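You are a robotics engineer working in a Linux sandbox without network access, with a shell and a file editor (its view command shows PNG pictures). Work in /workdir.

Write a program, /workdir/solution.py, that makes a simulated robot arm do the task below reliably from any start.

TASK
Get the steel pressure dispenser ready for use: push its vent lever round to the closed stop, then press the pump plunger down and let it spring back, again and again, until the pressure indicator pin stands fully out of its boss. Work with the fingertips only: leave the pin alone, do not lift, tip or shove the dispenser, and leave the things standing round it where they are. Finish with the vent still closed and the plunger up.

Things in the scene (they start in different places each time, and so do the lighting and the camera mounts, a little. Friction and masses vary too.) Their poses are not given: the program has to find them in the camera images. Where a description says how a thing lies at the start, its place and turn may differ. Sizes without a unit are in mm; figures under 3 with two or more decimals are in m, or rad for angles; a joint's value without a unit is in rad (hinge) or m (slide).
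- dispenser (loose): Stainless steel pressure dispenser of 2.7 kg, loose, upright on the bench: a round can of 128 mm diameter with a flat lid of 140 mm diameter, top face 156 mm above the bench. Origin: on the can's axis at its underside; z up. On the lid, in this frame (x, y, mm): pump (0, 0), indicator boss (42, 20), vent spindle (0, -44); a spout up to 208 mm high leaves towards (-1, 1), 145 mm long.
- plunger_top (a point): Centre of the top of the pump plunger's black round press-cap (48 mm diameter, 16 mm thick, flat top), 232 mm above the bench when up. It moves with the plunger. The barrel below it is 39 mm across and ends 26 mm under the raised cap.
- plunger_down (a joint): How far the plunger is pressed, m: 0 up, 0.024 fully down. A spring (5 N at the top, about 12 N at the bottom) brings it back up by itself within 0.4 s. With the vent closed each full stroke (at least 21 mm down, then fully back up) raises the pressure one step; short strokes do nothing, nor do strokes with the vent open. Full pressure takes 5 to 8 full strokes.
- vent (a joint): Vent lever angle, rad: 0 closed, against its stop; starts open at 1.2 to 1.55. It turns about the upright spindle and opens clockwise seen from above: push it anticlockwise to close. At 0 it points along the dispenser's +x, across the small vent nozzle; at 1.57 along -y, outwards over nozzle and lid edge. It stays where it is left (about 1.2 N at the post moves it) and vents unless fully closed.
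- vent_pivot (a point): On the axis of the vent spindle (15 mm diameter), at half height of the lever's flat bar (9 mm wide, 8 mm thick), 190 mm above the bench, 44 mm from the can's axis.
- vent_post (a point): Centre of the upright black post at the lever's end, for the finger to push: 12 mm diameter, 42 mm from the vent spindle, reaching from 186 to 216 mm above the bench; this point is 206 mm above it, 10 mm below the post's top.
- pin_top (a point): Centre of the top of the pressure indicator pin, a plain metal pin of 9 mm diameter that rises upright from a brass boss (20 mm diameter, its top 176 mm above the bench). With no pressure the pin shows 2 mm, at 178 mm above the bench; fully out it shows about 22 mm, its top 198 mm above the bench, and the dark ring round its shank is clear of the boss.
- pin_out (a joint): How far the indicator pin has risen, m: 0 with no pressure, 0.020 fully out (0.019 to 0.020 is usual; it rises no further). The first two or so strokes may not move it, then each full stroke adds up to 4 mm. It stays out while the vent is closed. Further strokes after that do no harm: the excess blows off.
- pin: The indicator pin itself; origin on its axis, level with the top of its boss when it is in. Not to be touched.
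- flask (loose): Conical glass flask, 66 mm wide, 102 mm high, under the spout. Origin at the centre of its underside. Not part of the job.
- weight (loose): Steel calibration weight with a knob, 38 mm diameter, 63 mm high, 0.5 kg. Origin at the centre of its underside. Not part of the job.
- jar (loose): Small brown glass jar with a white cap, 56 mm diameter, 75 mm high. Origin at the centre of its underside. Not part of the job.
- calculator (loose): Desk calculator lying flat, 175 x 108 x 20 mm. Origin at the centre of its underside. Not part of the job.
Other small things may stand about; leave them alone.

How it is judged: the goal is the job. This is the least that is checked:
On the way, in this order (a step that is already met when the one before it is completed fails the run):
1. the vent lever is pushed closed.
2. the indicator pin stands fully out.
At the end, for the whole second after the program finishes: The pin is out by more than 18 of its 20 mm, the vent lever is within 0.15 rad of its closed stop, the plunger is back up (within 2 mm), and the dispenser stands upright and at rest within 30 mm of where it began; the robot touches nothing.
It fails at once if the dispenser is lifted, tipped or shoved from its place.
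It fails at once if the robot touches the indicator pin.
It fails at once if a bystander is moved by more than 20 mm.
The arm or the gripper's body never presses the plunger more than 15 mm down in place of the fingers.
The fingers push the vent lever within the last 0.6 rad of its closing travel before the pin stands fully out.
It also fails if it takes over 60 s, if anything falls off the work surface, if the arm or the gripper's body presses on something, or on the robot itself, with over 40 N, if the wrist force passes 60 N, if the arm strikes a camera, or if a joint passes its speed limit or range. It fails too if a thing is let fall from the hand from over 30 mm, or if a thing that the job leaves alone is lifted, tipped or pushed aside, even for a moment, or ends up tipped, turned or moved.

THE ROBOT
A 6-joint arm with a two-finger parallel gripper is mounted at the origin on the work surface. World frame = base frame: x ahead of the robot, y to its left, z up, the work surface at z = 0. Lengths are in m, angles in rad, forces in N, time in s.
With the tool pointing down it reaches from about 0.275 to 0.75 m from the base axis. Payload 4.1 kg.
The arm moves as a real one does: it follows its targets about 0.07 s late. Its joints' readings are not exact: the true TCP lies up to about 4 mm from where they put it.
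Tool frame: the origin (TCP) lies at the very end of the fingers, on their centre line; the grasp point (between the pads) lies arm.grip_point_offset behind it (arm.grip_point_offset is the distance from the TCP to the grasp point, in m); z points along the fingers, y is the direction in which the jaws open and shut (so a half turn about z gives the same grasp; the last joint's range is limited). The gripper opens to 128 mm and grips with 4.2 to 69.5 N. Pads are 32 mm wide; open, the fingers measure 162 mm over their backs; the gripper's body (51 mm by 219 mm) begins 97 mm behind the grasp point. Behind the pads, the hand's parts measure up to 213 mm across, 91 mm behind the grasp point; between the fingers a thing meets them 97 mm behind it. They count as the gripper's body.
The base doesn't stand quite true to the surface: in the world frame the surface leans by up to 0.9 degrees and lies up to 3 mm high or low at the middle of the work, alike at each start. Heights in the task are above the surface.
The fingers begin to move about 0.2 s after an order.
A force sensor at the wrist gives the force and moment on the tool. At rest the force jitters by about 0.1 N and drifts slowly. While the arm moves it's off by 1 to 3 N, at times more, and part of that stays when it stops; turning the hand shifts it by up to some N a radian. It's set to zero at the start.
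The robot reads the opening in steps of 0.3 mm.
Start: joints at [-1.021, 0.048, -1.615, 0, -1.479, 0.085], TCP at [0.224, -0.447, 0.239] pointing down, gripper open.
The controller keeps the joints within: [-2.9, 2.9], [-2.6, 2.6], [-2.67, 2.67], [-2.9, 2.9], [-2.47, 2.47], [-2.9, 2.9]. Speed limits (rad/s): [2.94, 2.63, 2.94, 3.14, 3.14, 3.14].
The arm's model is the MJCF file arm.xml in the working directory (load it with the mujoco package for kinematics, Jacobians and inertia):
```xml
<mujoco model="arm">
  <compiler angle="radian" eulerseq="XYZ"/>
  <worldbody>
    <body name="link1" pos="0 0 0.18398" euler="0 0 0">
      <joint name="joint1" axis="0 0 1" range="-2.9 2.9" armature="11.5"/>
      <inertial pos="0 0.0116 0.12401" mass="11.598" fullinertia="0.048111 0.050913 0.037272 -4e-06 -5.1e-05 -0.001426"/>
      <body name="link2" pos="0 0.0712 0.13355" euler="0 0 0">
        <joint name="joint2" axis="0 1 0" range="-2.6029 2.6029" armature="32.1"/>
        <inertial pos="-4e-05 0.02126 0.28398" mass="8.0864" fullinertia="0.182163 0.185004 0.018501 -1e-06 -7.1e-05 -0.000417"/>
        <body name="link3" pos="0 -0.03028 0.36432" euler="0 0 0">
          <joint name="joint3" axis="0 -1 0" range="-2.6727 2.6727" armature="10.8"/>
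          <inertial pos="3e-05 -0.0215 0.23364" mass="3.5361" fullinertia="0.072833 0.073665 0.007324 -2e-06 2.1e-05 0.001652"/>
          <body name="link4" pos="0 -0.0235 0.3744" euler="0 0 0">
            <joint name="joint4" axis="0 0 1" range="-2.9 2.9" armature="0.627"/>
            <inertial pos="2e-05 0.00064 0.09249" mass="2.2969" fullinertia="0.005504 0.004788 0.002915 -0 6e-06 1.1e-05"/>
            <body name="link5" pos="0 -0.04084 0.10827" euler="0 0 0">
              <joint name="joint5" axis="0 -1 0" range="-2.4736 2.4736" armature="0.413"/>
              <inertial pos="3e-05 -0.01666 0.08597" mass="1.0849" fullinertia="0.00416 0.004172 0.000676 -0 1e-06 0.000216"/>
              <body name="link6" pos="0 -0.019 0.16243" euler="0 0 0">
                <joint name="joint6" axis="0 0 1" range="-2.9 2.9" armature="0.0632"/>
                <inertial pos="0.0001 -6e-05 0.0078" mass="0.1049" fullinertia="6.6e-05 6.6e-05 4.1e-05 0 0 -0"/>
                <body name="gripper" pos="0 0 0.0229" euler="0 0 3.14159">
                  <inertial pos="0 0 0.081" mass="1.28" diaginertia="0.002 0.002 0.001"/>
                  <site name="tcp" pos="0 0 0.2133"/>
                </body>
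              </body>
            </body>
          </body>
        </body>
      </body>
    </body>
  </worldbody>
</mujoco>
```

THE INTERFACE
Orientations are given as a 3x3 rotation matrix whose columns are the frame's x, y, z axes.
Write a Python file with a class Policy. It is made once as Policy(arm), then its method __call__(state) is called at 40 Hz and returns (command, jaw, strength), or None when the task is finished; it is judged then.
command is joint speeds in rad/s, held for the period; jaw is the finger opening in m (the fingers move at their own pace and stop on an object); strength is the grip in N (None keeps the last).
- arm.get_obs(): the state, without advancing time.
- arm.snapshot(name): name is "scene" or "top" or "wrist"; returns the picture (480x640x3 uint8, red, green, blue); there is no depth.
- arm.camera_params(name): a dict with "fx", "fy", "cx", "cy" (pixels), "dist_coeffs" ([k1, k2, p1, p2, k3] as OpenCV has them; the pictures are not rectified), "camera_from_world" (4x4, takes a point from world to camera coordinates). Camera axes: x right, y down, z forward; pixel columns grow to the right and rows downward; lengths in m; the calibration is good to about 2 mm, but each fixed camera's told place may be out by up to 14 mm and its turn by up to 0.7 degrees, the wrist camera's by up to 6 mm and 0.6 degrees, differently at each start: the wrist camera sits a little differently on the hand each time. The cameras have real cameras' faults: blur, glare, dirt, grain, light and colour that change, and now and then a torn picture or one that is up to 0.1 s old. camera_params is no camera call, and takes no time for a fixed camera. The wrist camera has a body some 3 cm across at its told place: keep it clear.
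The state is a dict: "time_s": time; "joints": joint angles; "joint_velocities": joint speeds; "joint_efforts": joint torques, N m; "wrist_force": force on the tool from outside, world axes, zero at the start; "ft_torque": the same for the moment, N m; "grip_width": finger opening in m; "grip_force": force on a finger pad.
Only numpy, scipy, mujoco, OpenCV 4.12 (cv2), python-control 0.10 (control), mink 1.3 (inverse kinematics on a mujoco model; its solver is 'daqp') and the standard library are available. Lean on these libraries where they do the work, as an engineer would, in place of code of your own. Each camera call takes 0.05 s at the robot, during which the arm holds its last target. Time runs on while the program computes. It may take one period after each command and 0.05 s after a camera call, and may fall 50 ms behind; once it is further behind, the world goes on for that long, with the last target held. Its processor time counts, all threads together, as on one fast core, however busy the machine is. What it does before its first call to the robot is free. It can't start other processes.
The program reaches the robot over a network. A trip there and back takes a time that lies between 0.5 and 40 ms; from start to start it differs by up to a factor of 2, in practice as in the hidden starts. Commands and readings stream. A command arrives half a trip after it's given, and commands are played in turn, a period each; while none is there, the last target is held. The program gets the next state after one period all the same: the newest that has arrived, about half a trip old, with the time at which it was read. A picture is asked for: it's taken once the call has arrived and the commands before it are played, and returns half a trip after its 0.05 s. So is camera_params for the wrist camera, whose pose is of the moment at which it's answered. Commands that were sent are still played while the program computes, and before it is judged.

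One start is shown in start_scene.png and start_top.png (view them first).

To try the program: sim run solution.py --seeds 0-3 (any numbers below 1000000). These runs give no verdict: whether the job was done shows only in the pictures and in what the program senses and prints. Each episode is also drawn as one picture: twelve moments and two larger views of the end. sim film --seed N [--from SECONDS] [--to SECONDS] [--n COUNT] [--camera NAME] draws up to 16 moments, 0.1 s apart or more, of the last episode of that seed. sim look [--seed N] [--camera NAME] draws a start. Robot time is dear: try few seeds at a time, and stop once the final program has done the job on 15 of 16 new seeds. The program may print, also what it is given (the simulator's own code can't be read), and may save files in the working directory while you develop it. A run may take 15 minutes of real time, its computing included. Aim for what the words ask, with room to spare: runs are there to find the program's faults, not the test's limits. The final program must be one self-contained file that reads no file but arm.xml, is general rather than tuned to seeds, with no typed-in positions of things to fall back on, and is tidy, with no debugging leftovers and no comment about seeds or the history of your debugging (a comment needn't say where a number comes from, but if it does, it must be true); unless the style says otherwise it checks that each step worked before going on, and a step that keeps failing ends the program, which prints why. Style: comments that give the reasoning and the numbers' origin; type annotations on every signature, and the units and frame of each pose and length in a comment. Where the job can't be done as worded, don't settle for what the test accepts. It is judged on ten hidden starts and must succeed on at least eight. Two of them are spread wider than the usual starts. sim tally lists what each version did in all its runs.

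View /workdir/start_scene.png

View /workdir/start_top.png

```bash
cd /workdir; ls -la; cat arm.xml | head -5; sim --help; sim run --help; sim look --help; sim film --help; nproc; python -V
```

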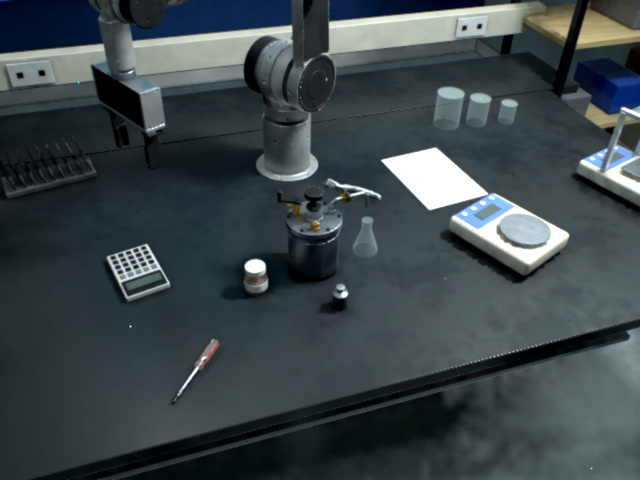

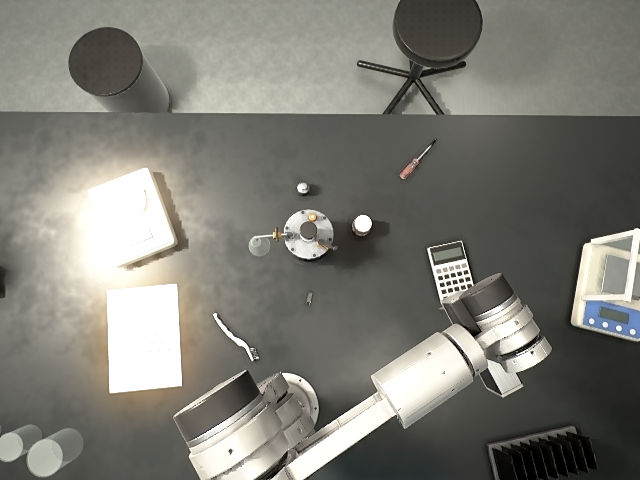

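```text
total 664
drwxr-xr-x  3 agent agent   4096 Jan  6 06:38 .
drwxr-xr-x 23 root  root    4096 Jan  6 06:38 ..
-rw-r--r--  1 agent agent   2093 Jan  1  1970 arm.xml
drwxr-xr-x  2 agent agent   4096 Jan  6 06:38 pics
-rw-r--r--  1 agent agent 323820 Jan  1  1970 start_scene.png
-rw-r--r--  1 agent agent 332347 Jan  1  1970 start_top.png
<mujoco model="arm">
  <compiler angle="radian" eulerseq="XYZ"/>
  <worldbody>
    <body name="link1" pos="0 0 0.18398" euler="0 0 0">
      <joint name="joint1" axis="0 0 1" range="-2.9 2.9" armature="11.5"/>
usage: sim [-h] {run,look,film,tally} ...

positional arguments:
  {run,look,film,tally}

options:
  -h, --help            show this help message and exit
usage: sim run [-h] [--seeds SEEDS] [--film] program

positional arguments:
  program

options:
  -h, --help     show this help message and exit
  --seeds SEEDS
  --film
usage: sim look [-h] [--seed SEED] [--camera CAMERA]

options:
  -h, --help       show this help message and exit
  --seed SEED
  --camera CAMERA
usage: sim film [-h] [--seed SEED] [--from START] [--to STOP] [--n N]
                [--camera CAMERA]

options:
  -h, --help       show this help message and exit
  --seed SEED
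  --from START
  --to STOP
  --n N
  --camera CAMERA
4
Python 3.13.15
```

```bash
cd /workdir; for s in 0 1 2 3 4 5; do sim look --seed $s --camera top; done; sim look --seed 0 --camera wrist; ls pics; sim tally
```

```text
picture: /workdir/pics/look_1.png
picture: /workdir/pics/look_2.png
picture: /workdir/pics/look_3.png
picture: /workdir/pics/look_4.png
picture: /workdir/pics/look_5.png
picture: /workdir/pics/look_6.png
picture: /workdir/pics/look_7.png
look_1.png
look_2.png
look_3.png
look_4.png
look_5.png
look_6.png
look_7.png
no runs yet
```

```bash
cd /workdir; python -c "
import cv2,numpy as np
ims=[cv2.imread(f'pics/look_{i}.png') for i in range(1,7)]
print(ims[0].shape)
cv2.imwrite('m.png',np.vstack([np.hstack(ims[:3]),np.hstack(ims[3:])]))
"
```

View /workdir/m.png

View /workdir/pics/look_7.png

```text
(480, 640, 3)
```

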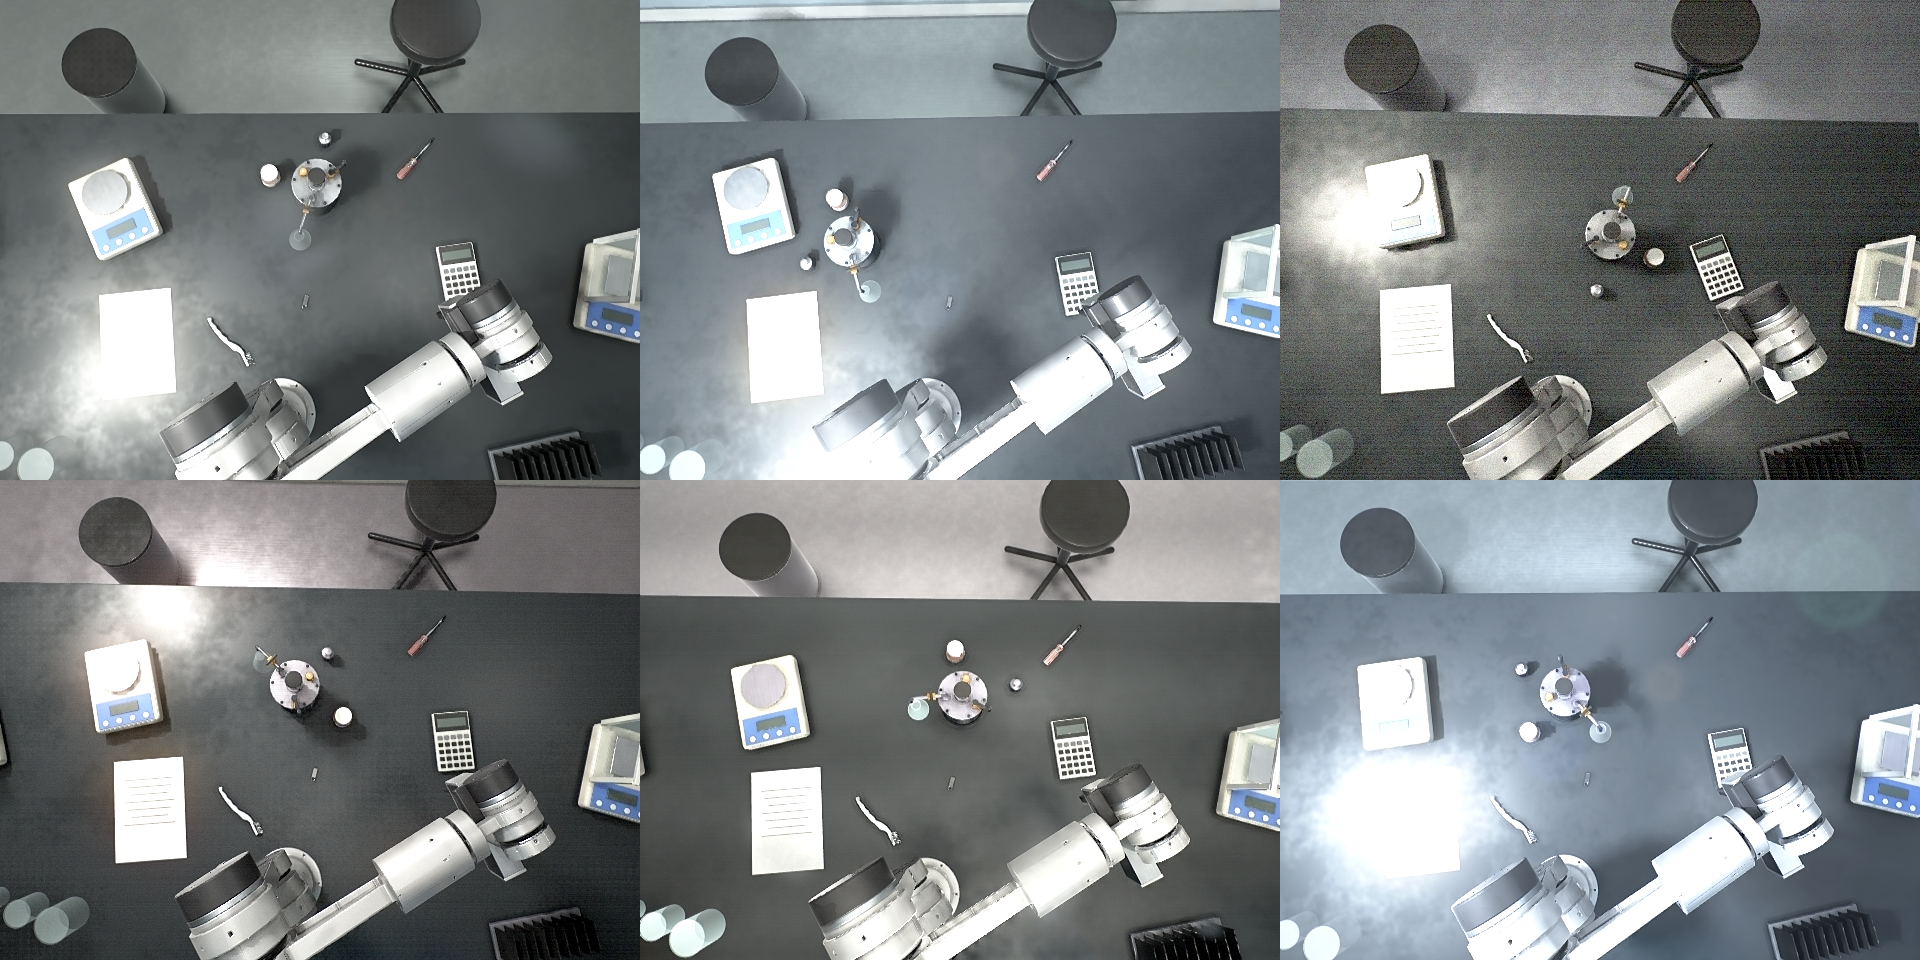

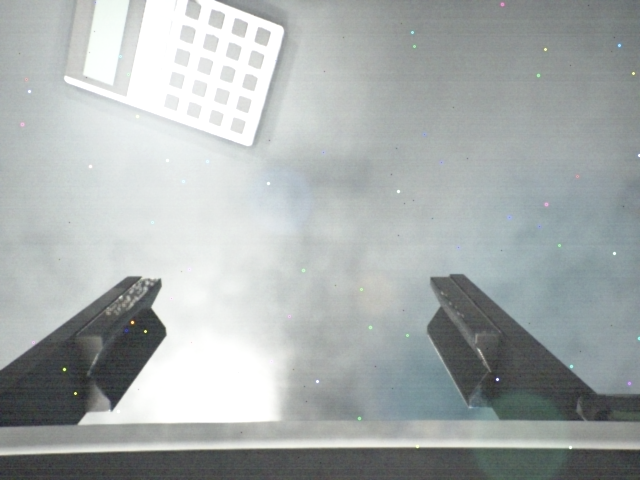

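```bash
cd /workdir; mkdir -p data; cat > probe0.py <<'E'
import numpy as np, mujoco, cv2, pickle
np.set_printoptions(precision=4,suppress=True)
class Policy:
    def __init__(s,arm):
        s.arm=arm; s.n=0
        m=mujoco.MjModel.from_xml_path('arm.xml'); d=mujoco.MjData(m)
        st=arm.get_obs(); print(st, arm.grip_point_offset, [a for a in dir(arm) if a[0]!='_'])
        d.qpos[:]=st['joints']; mujoco.mj_forward(m,d)
        T=np.eye(4);T[:3,:3]=d.site_xmat[0].reshape(3,3);T[:3,3]=d.site_xpos[0]; print(T)
        for c in ['top','scene','wrist']:
            p=arm.camera_params(c); print(c,p); W=np.linalg.inv(np.array(p['camera_from_world'])); print(W)
        print(np.linalg.inv(T)@W)
    def __call__(s,st):
        s.n+=1
        if s.n==50:
            cv2.imwrite('data/closed.png',s.arm.snapshot('wrist')[...,::-1]); print(st)
            return None
        return np.zeros(6),0.0,20
E
sim run probe0.py --seeds 0
```

```text
seed 0: ran (2.58 s)
  peaks (forces smoothed over 0.04 s; joint_speed as a share of its limit): {'wrist_N': 0.03, 'joint_speed': 0.0}
  printed:
    {'time_s': 0.0, 'joints': array([-1.0211,  0.0482, -1.6156,  0.0001, -1.4789,  0.0849]), 'joint_velocities': array([ 0.0014, -0.0007, -0.0028, -0.001 , -0.002 , -0.0002]), 'joint_efforts': array([  0.1747, -36.5722,  30.3579,  -1.3622,   0.0895,   0.0017]), 'wrist_force': array([0., 0., 0.]), 'ft_torque': array([-0.    , -0.0005,  0.0003]), 'grip_force': 0.0, 'grip_width': 0.128366} 0.0115 ['IKError', 'camera_params', 'get_obs', 'grip_point_offset', 'snapshot']
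    [[ 0.4482 -0.8939 -0.0005  0.2239]
     [-0.8939 -0.4482  0.001  -0.4465]
     [-0.0011  0.     -1.      0.238 ]
     [ 0.      0.      0.      1.    ]]
    top {'fx': 493.37, 'fy': 493.37, 'cx': 316.42, 'cy': 217.2, 'dist_coeffs': array([0., 0., 0., 0., 0.]), 'camera_from_world': array([[-0.013 , -0.9999, -0.0036, -0.0968],
           [-0.9881,  0.0134, -0.153 ,  0.5709],
           [ 0.153 ,  0.0015, -0.9882,  1.4193],
           [ 0.    ,  0.    ,  0.    ,  1.    ]])}
    [[-0.013  -0.9881  0.153   0.3458]
     [-0.9999  0.0134  0.0015 -0.1066]
     [-0.0036 -0.153  -0.9882  1.4896]
     [ 0.      0.      0.      1.    ]]
    scene {'fx': 610.48, 'fy': 610.1999999999999, 'cx': 319.0733333333333, 'cy': 238.20666666666668, 'dist_coeffs': array([0., 0., 0., 0., 0.]), 'camera_from_world': array([[ 0.3238,  0.9461,  0.0085, -0.094 ],
           [ 0.5807, -0.1916, -0.7913, -0.1997],
           [-0.747 ,  0.2611, -0.6114,  1.9682],
           [ 0.    ,  0.    ,  0.    ,  1.    ]])}
    [[ 0.3238  0.5807 -0.747   1.6166]
     [ 0.9461 -0.1916  0.2611 -0.4632]
     [ 0.0085 -0.7913 -0.6114  1.0462]
     [ 0.      0.      0.      1.    ]]
    wrist {'fx': 422.1333333333333, 'fy': 422.1333333333333, 'cx': 316.56666666666666, 'cy': 239.63333333333333, 'dist_coeffs': array([0.043, 0.   , 0.   , 0.   , 0.   ]), 'camera_from_world': array([[-0.8935, -0.449 , -0.0006, -0.0112],
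           [-0.4336,  0.8626,  0.2606,  0.4483],
           [-0.1165,  0.2331, -0.9654,  0.5677],
           [ 0.    ,  0.    ,  0.    ,  1.    ]])}
    [[-0.8935 -0.4336 -0.1165  0.2506]
     [-0.449   0.8626  0.2331 -0.5241]
     [-0.0006  0.2606 -0.9654  0.4313]
     [ 0.      0.      0.      1.    ]]
    [[ 0.0008 -0.9657 -0.2595  0.0811]
     [ 1.      0.001  -0.0004  0.0109]
     [ 0.0006 -0.2595  0.9657 -0.1934]
     [ 0.      0.      0.      1.    ]]
    {'time_s': 1.225, 'joints': array([-1.0211,  0.0482, -1.6156,  0.0001, -1.479 ,  0.0849]), 'joint_velocities': array([ 0.0009, -0.0004,  0.0006, -0.001 ,  0.0006,  0.0006]), 'joint_efforts': array([  0.1671, -36.5819,  30.3501,  -1.3534,   0.0875,   0.0051]), 'wrist_force': array([ 0.044 , -0.0453,  0.0874]), 'ft_torque': array([ 0.0024, -0.0066,  0.0032]), 'grip_force': 0.0, 'grip_width': 0.000346}
seed 0 drawn, picture: /workdir/pics/film_1_0.png
1 run
```

View /workdir/data/closed.png

View /workdir/pics/film_1_0.png

```bash
cd /workdir; for s in $(seq 6 29); do sim look --seed $s --camera top >/dev/null; done; ls pics | wc -l;  python -c "
import cv2,numpy as np
ims=[cv2.imread(f'pics/look_{i}.png')[90:340,130:470] for i in range(8,32)]
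cv2.imwrite('m.png',np.vstack([np.hstack(ims[i:i+6]) for i in range(0,24,6)]))
"
```

View /workdir/m.png

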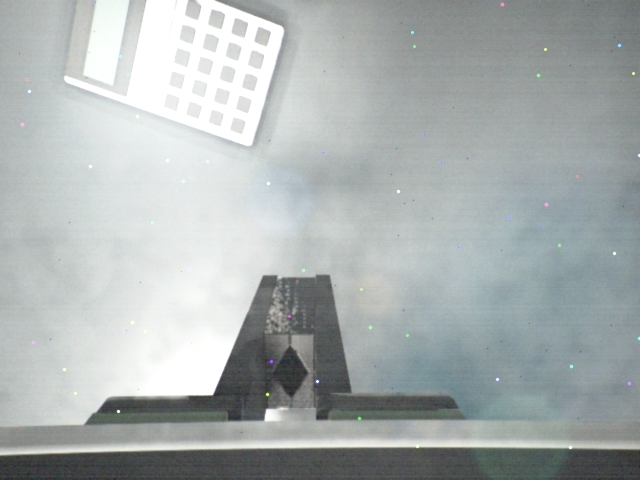

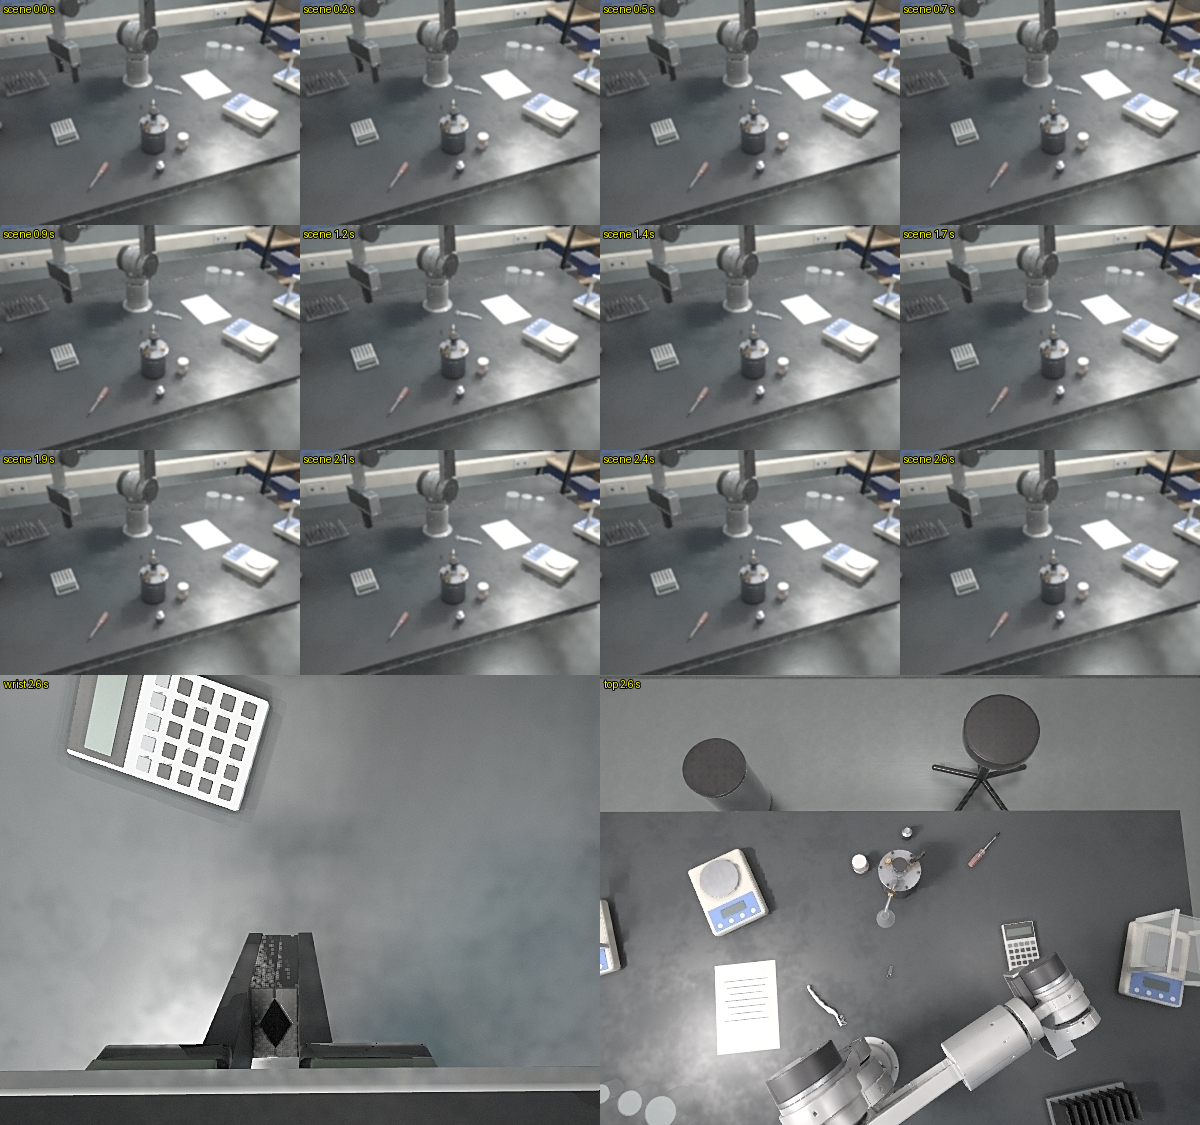

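```text
32
```

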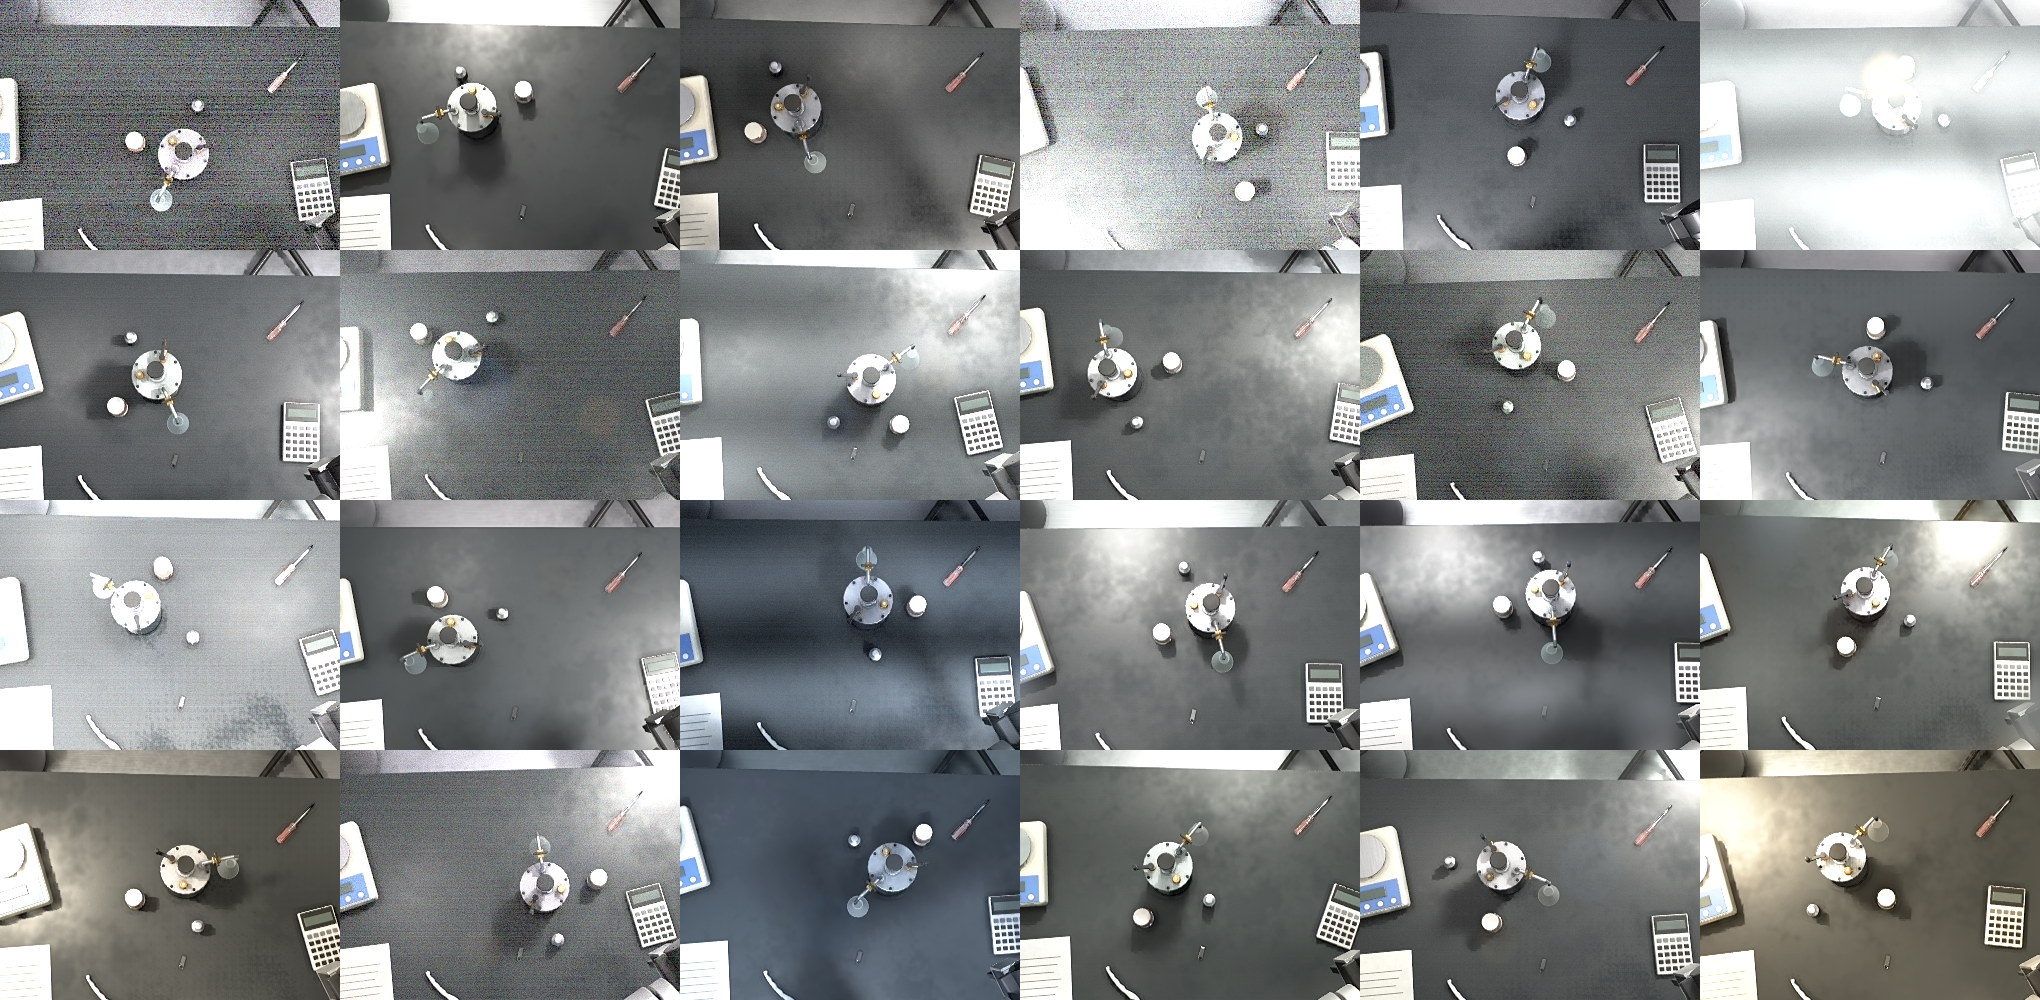

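```bash
cd /workdir; for s in $(seq 30 59); do sim look --seed $s --camera top >/dev/null; done; cat > coarse.py <<'E'
import cv2,numpy as np,time
K=np.array([[493.37,0,316.42],[0,493.37,217.2],[0,0,1]])
T=np.array([[-0.013 , -0.9999, -0.0036, -0.0968],[-0.9881,  0.0134, -0.153 ,  0.5709],[ 0.153 ,  0.0015, -0.9882,  1.4193]])
res=0.003
xs=np.arange(0.15,0.9,res); ys=np.arange(-0.6,0.6,res)
def plane(g,z):
    X,Y=np.meshgrid(xs,ys)
    P=np.stack([X,Y,np.full_like(X,z),np.ones_like(X)],-1)@T.T@K.T
    return cv2.remap(g,(P[...,0]/P[...,2]).astype('f4'),(P[...,1]/P[...,2]).astype('f4'),cv2.INTER_LINEAR,borderMode=cv2.BORDER_REPLICATE)
def ring(im,r,signed):
    im=cv2.GaussianBlur(im,(0,0),1.0)
    g=cv2.Sobel(im,cv2.CV_32F,1,0)+1j*cv2.Sobel(im,cv2.CV_32F,0,1)
    m=np.abs(g); g=g/(m+2*np.median(m)+1e-6)
    n=int(r/res)+4; u=np.arange(-n,n+1); o=u[None]+1j*u[:,None]
    w=np.exp(-0.5*((np.abs(o)-r/res)/0.8)**2); w/=w.sum(); d=np.exp(1j*np.angle(o))
    if not signed: g=g*np.exp(1j*np.angle(g)); d=d*d
    k=w*d
    return cv2.filter2D(g.real.astype('f4'),-1,k.real)+cv2.filter2D(g.imag.astype('f4'),-1,k.imag)
out=[]
for i in list(range(1,7))+list(range(8,62)):
    im=cv2.imread(f'pics/look_{i}.png'); t=time.time()
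    g=cv2.cvtColor(im,cv2.COLOR_BGR2GRAY).astype('f4')
    a=ring(plane(g,.156),.070,False); b=ring(plane(g,.232),.024,True)
    s=a+cv2.dilate(b,np.ones((3,3)))
    r=[]
    for k in range(2):
        j,ii=np.unravel_index(s.argmax(),s.shape); r.append((xs[ii],ys[j],s[j,ii],a[j,ii])); cv2.circle(s,(int(ii),int(j)),25,-1,-1)
    print(i,np.round(r[0],3),np.round(r[1],3),round(time.time()-t,3))
    p=K@T@[r[0][0],r[0][1],.156,1]; p=p[:2]/p[2]
    out.append(cv2.resize(cv2.getRectSubPix(im,(80,80),tuple(p)),None,fx=2,fy=2))
cv2.imwrite('m.png',np.vstack([np.hstack(out[i:i+10]) for i in range(0,60,10)]))
E
python coarse.py
```

View /workdir/m.png

```text
1 [ 0.651 -0.105  1.642  0.793] [0.633 0.477 1.107 0.685] 0.38
2 [0.495 0.189 1.618 0.804] [0.648 0.477 0.88  0.522] 0.237
3 [ 0.507 -0.141  1.363  0.67 ] [ 0.159 -0.567  0.74   0.201] 0.243
4 [ 0.591 -0.045  1.513  0.762] [0.51  0.438 0.765 0.281] 0.261
5 [ 0.561 -0.12   1.63   0.762] [0.594 0.426 1.16  0.734] 0.252
6 [ 0.573 -0.018  1.484  0.674] [0.456 0.033 0.764 0.048] 0.255
8 [ 0.48  -0.096  1.393  0.659] [0.624 0.465 0.585 0.42 ] 0.251
9 [0.612 0.048 1.632 0.757] [0.597 0.402 1.305 0.774] 0.249
10 [0.609 0.09  1.602 0.795] [0.621 0.441 0.911 0.582] 0.232
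11 [ 0.528 -0.132  1.36   0.6  ] [ 0.252 -0.498  0.691  0.159] 0.26
12 [ 0.642 -0.033  1.569  0.748] [0.699 0.45  1.226 0.781] 0.225
13 [ 0.612 -0.132  0.778  0.343] [0.498 0.36  0.731 0.239] 0.251
14 [ 0.564 -0.021  1.655  0.794] [0.528 0.414 0.891 0.356] 0.252
15 [0.618 0.087 1.546 0.753] [ 0.156 -0.567  0.656  0.11 ] 0.264
16 [ 0.549 -0.117  1.429  0.694] [ 0.384 -0.168  0.751  0.129] 0.271
17 [0.57  0.156 1.641 0.785] [0.675 0.447 1.116 0.72 ] 0.244
18 [ 0.645 -0.021  1.526  0.721] [0.582 0.417 0.925 0.563] 0.217
19 [ 0.573 -0.051  1.474  0.729] [0.639 0.456 1.1   0.587] 0.248
20 [0.618 0.036 1.609 0.756] [ 0.882 -0.366  0.697  0.159] 0.257
21 [0.525 0.099 1.6   0.738] [0.612 0.48  1.121 0.768] 0.23
22 [ 0.63  -0.108  1.521  0.712] [0.48  0.471 0.757 0.241] 0.263
23 [ 0.609 -0.114  1.547  0.722] [0.564 0.462 0.964 0.643] 0.246
24 [ 0.645 -0.117  1.542  0.756] [0.51  0.363 0.851 0.223] 0.27
25 [ 0.654 -0.045  1.629  0.757] [0.675 0.477 1.171 0.765] 0.265
26 [ 0.576 -0.099  1.608  0.774] [ 0.477 -0.003  0.843  0.138] 0.272
27 [ 0.528 -0.153  1.399  0.681] [0.624 0.45  0.917 0.651] 0.276
28 [ 0.582 -0.174  1.673  0.819] [0.675 0.471 1.213 0.794] 0.257
29 [0.585 0.003 1.628 0.795] [0.639 0.447 1.217 0.804] 0.281
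30 [0.588 0.021 1.562 0.779] [0.618 0.405 1.05  0.742] 0.228
31 [0.612 0.021 1.594 0.734] [0.447 0.063 0.823 0.212] 0.245
32 [0.633 0.054 1.565 0.794] [0.627 0.459 1.005 0.715] 0.232
33 [ 0.639 -0.078  1.403  0.674] [0.63  0.474 0.838 0.611] 0.264
34 [ 0.618 -0.132  1.548  0.755] [ 0.582 -0.027  0.839  0.187] 0.246
35 [0.585 0.033 1.588 0.722] [0.645 0.465 1.381 0.795] 0.271
36 [ 0.57  -0.066  1.532  0.745] [0.642 0.423 1.107 0.727] 0.227
37 [ 0.513 -0.138  1.543  0.722] [0.594 0.48  0.927 0.666] 0.26
38 [ 0.453 -0.147  1.536  0.744] [0.63  0.483 1.231 0.807] 0.205
39 [ 0.624 -0.081  1.448  0.681] [ 0.18  -0.582  0.897  0.244] 0.233
40 [ 0.585 -0.153  1.582  0.761] [0.627 0.411 1.026 0.729] 0.206
41 [ 0.495 -0.066  1.478  0.72 ] [0.612 0.477 1.038 0.733] 0.233
42 [ 0.609 -0.048  1.537  0.75 ] [0.504 0.357 0.839 0.214] 0.208
43 [0.6   0.018 1.602 0.742] [0.609 0.492 1.071 0.748] 0.226
44 [0.588 0.039 1.51  0.726] [0.681 0.489 1.275 0.847] 0.207
45 [ 0.45  -0.153  1.494  0.69 ] [0.672 0.48  1.046 0.792] 0.258
46 [ 0.528 -0.015  1.6    0.782] [ 0.162 -0.588  0.822  0.277] 0.223
47 [ 0.546 -0.102  1.615  0.771] [ 0.246 -0.516  0.766  0.072] 0.238
48 [ 0.558 -0.093  1.568  0.761] [0.615 0.456 1.063 0.793] 0.224
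49 [0.66  0.051 1.58  0.778] [0.582 0.483 0.938 0.667] 0.226
50 [ 0.528 -0.006  1.576  0.793] [0.393 0.036 0.827 0.155] 0.239
51 [ 0.654 -0.027  1.576  0.724] [0.453 0.429 0.821 0.284] 0.199
52 [0.534 0.12  1.66  0.812] [0.594 0.45  1.117 0.717] 0.232
53 [ 0.594 -0.144  1.667  0.805] [0.597 0.411 0.962 0.657] 0.218
54 [ 0.525 -0.051  1.615  0.756] [0.627 0.477 0.98  0.738] 0.229
55 [0.609 0.066 1.623 0.749] [0.642 0.501 1.139 0.801] 0.216
56 [ 0.528 -0.105  1.722  0.811] [0.483 0.387 0.805 0.188] 0.252
57 [0.573 0.147 1.538 0.722] [0.612 0.432 1.109 0.75 ] 0.249
58 [ 0.702 -0.021  1.677  0.789] [ 0.249 -0.486  0.854  0.124] 0.249
59 [0.687 0.015 1.56  0.768] [0.633 0.426 0.881 0.526] 0.228
60 [0.447 0.012 1.641 0.779] [0.591 0.396 1.074 0.642] 0.253
61 [ 0.69  -0.036  1.516  0.727] [0.534 0.447 0.915 0.255] 0.256
```

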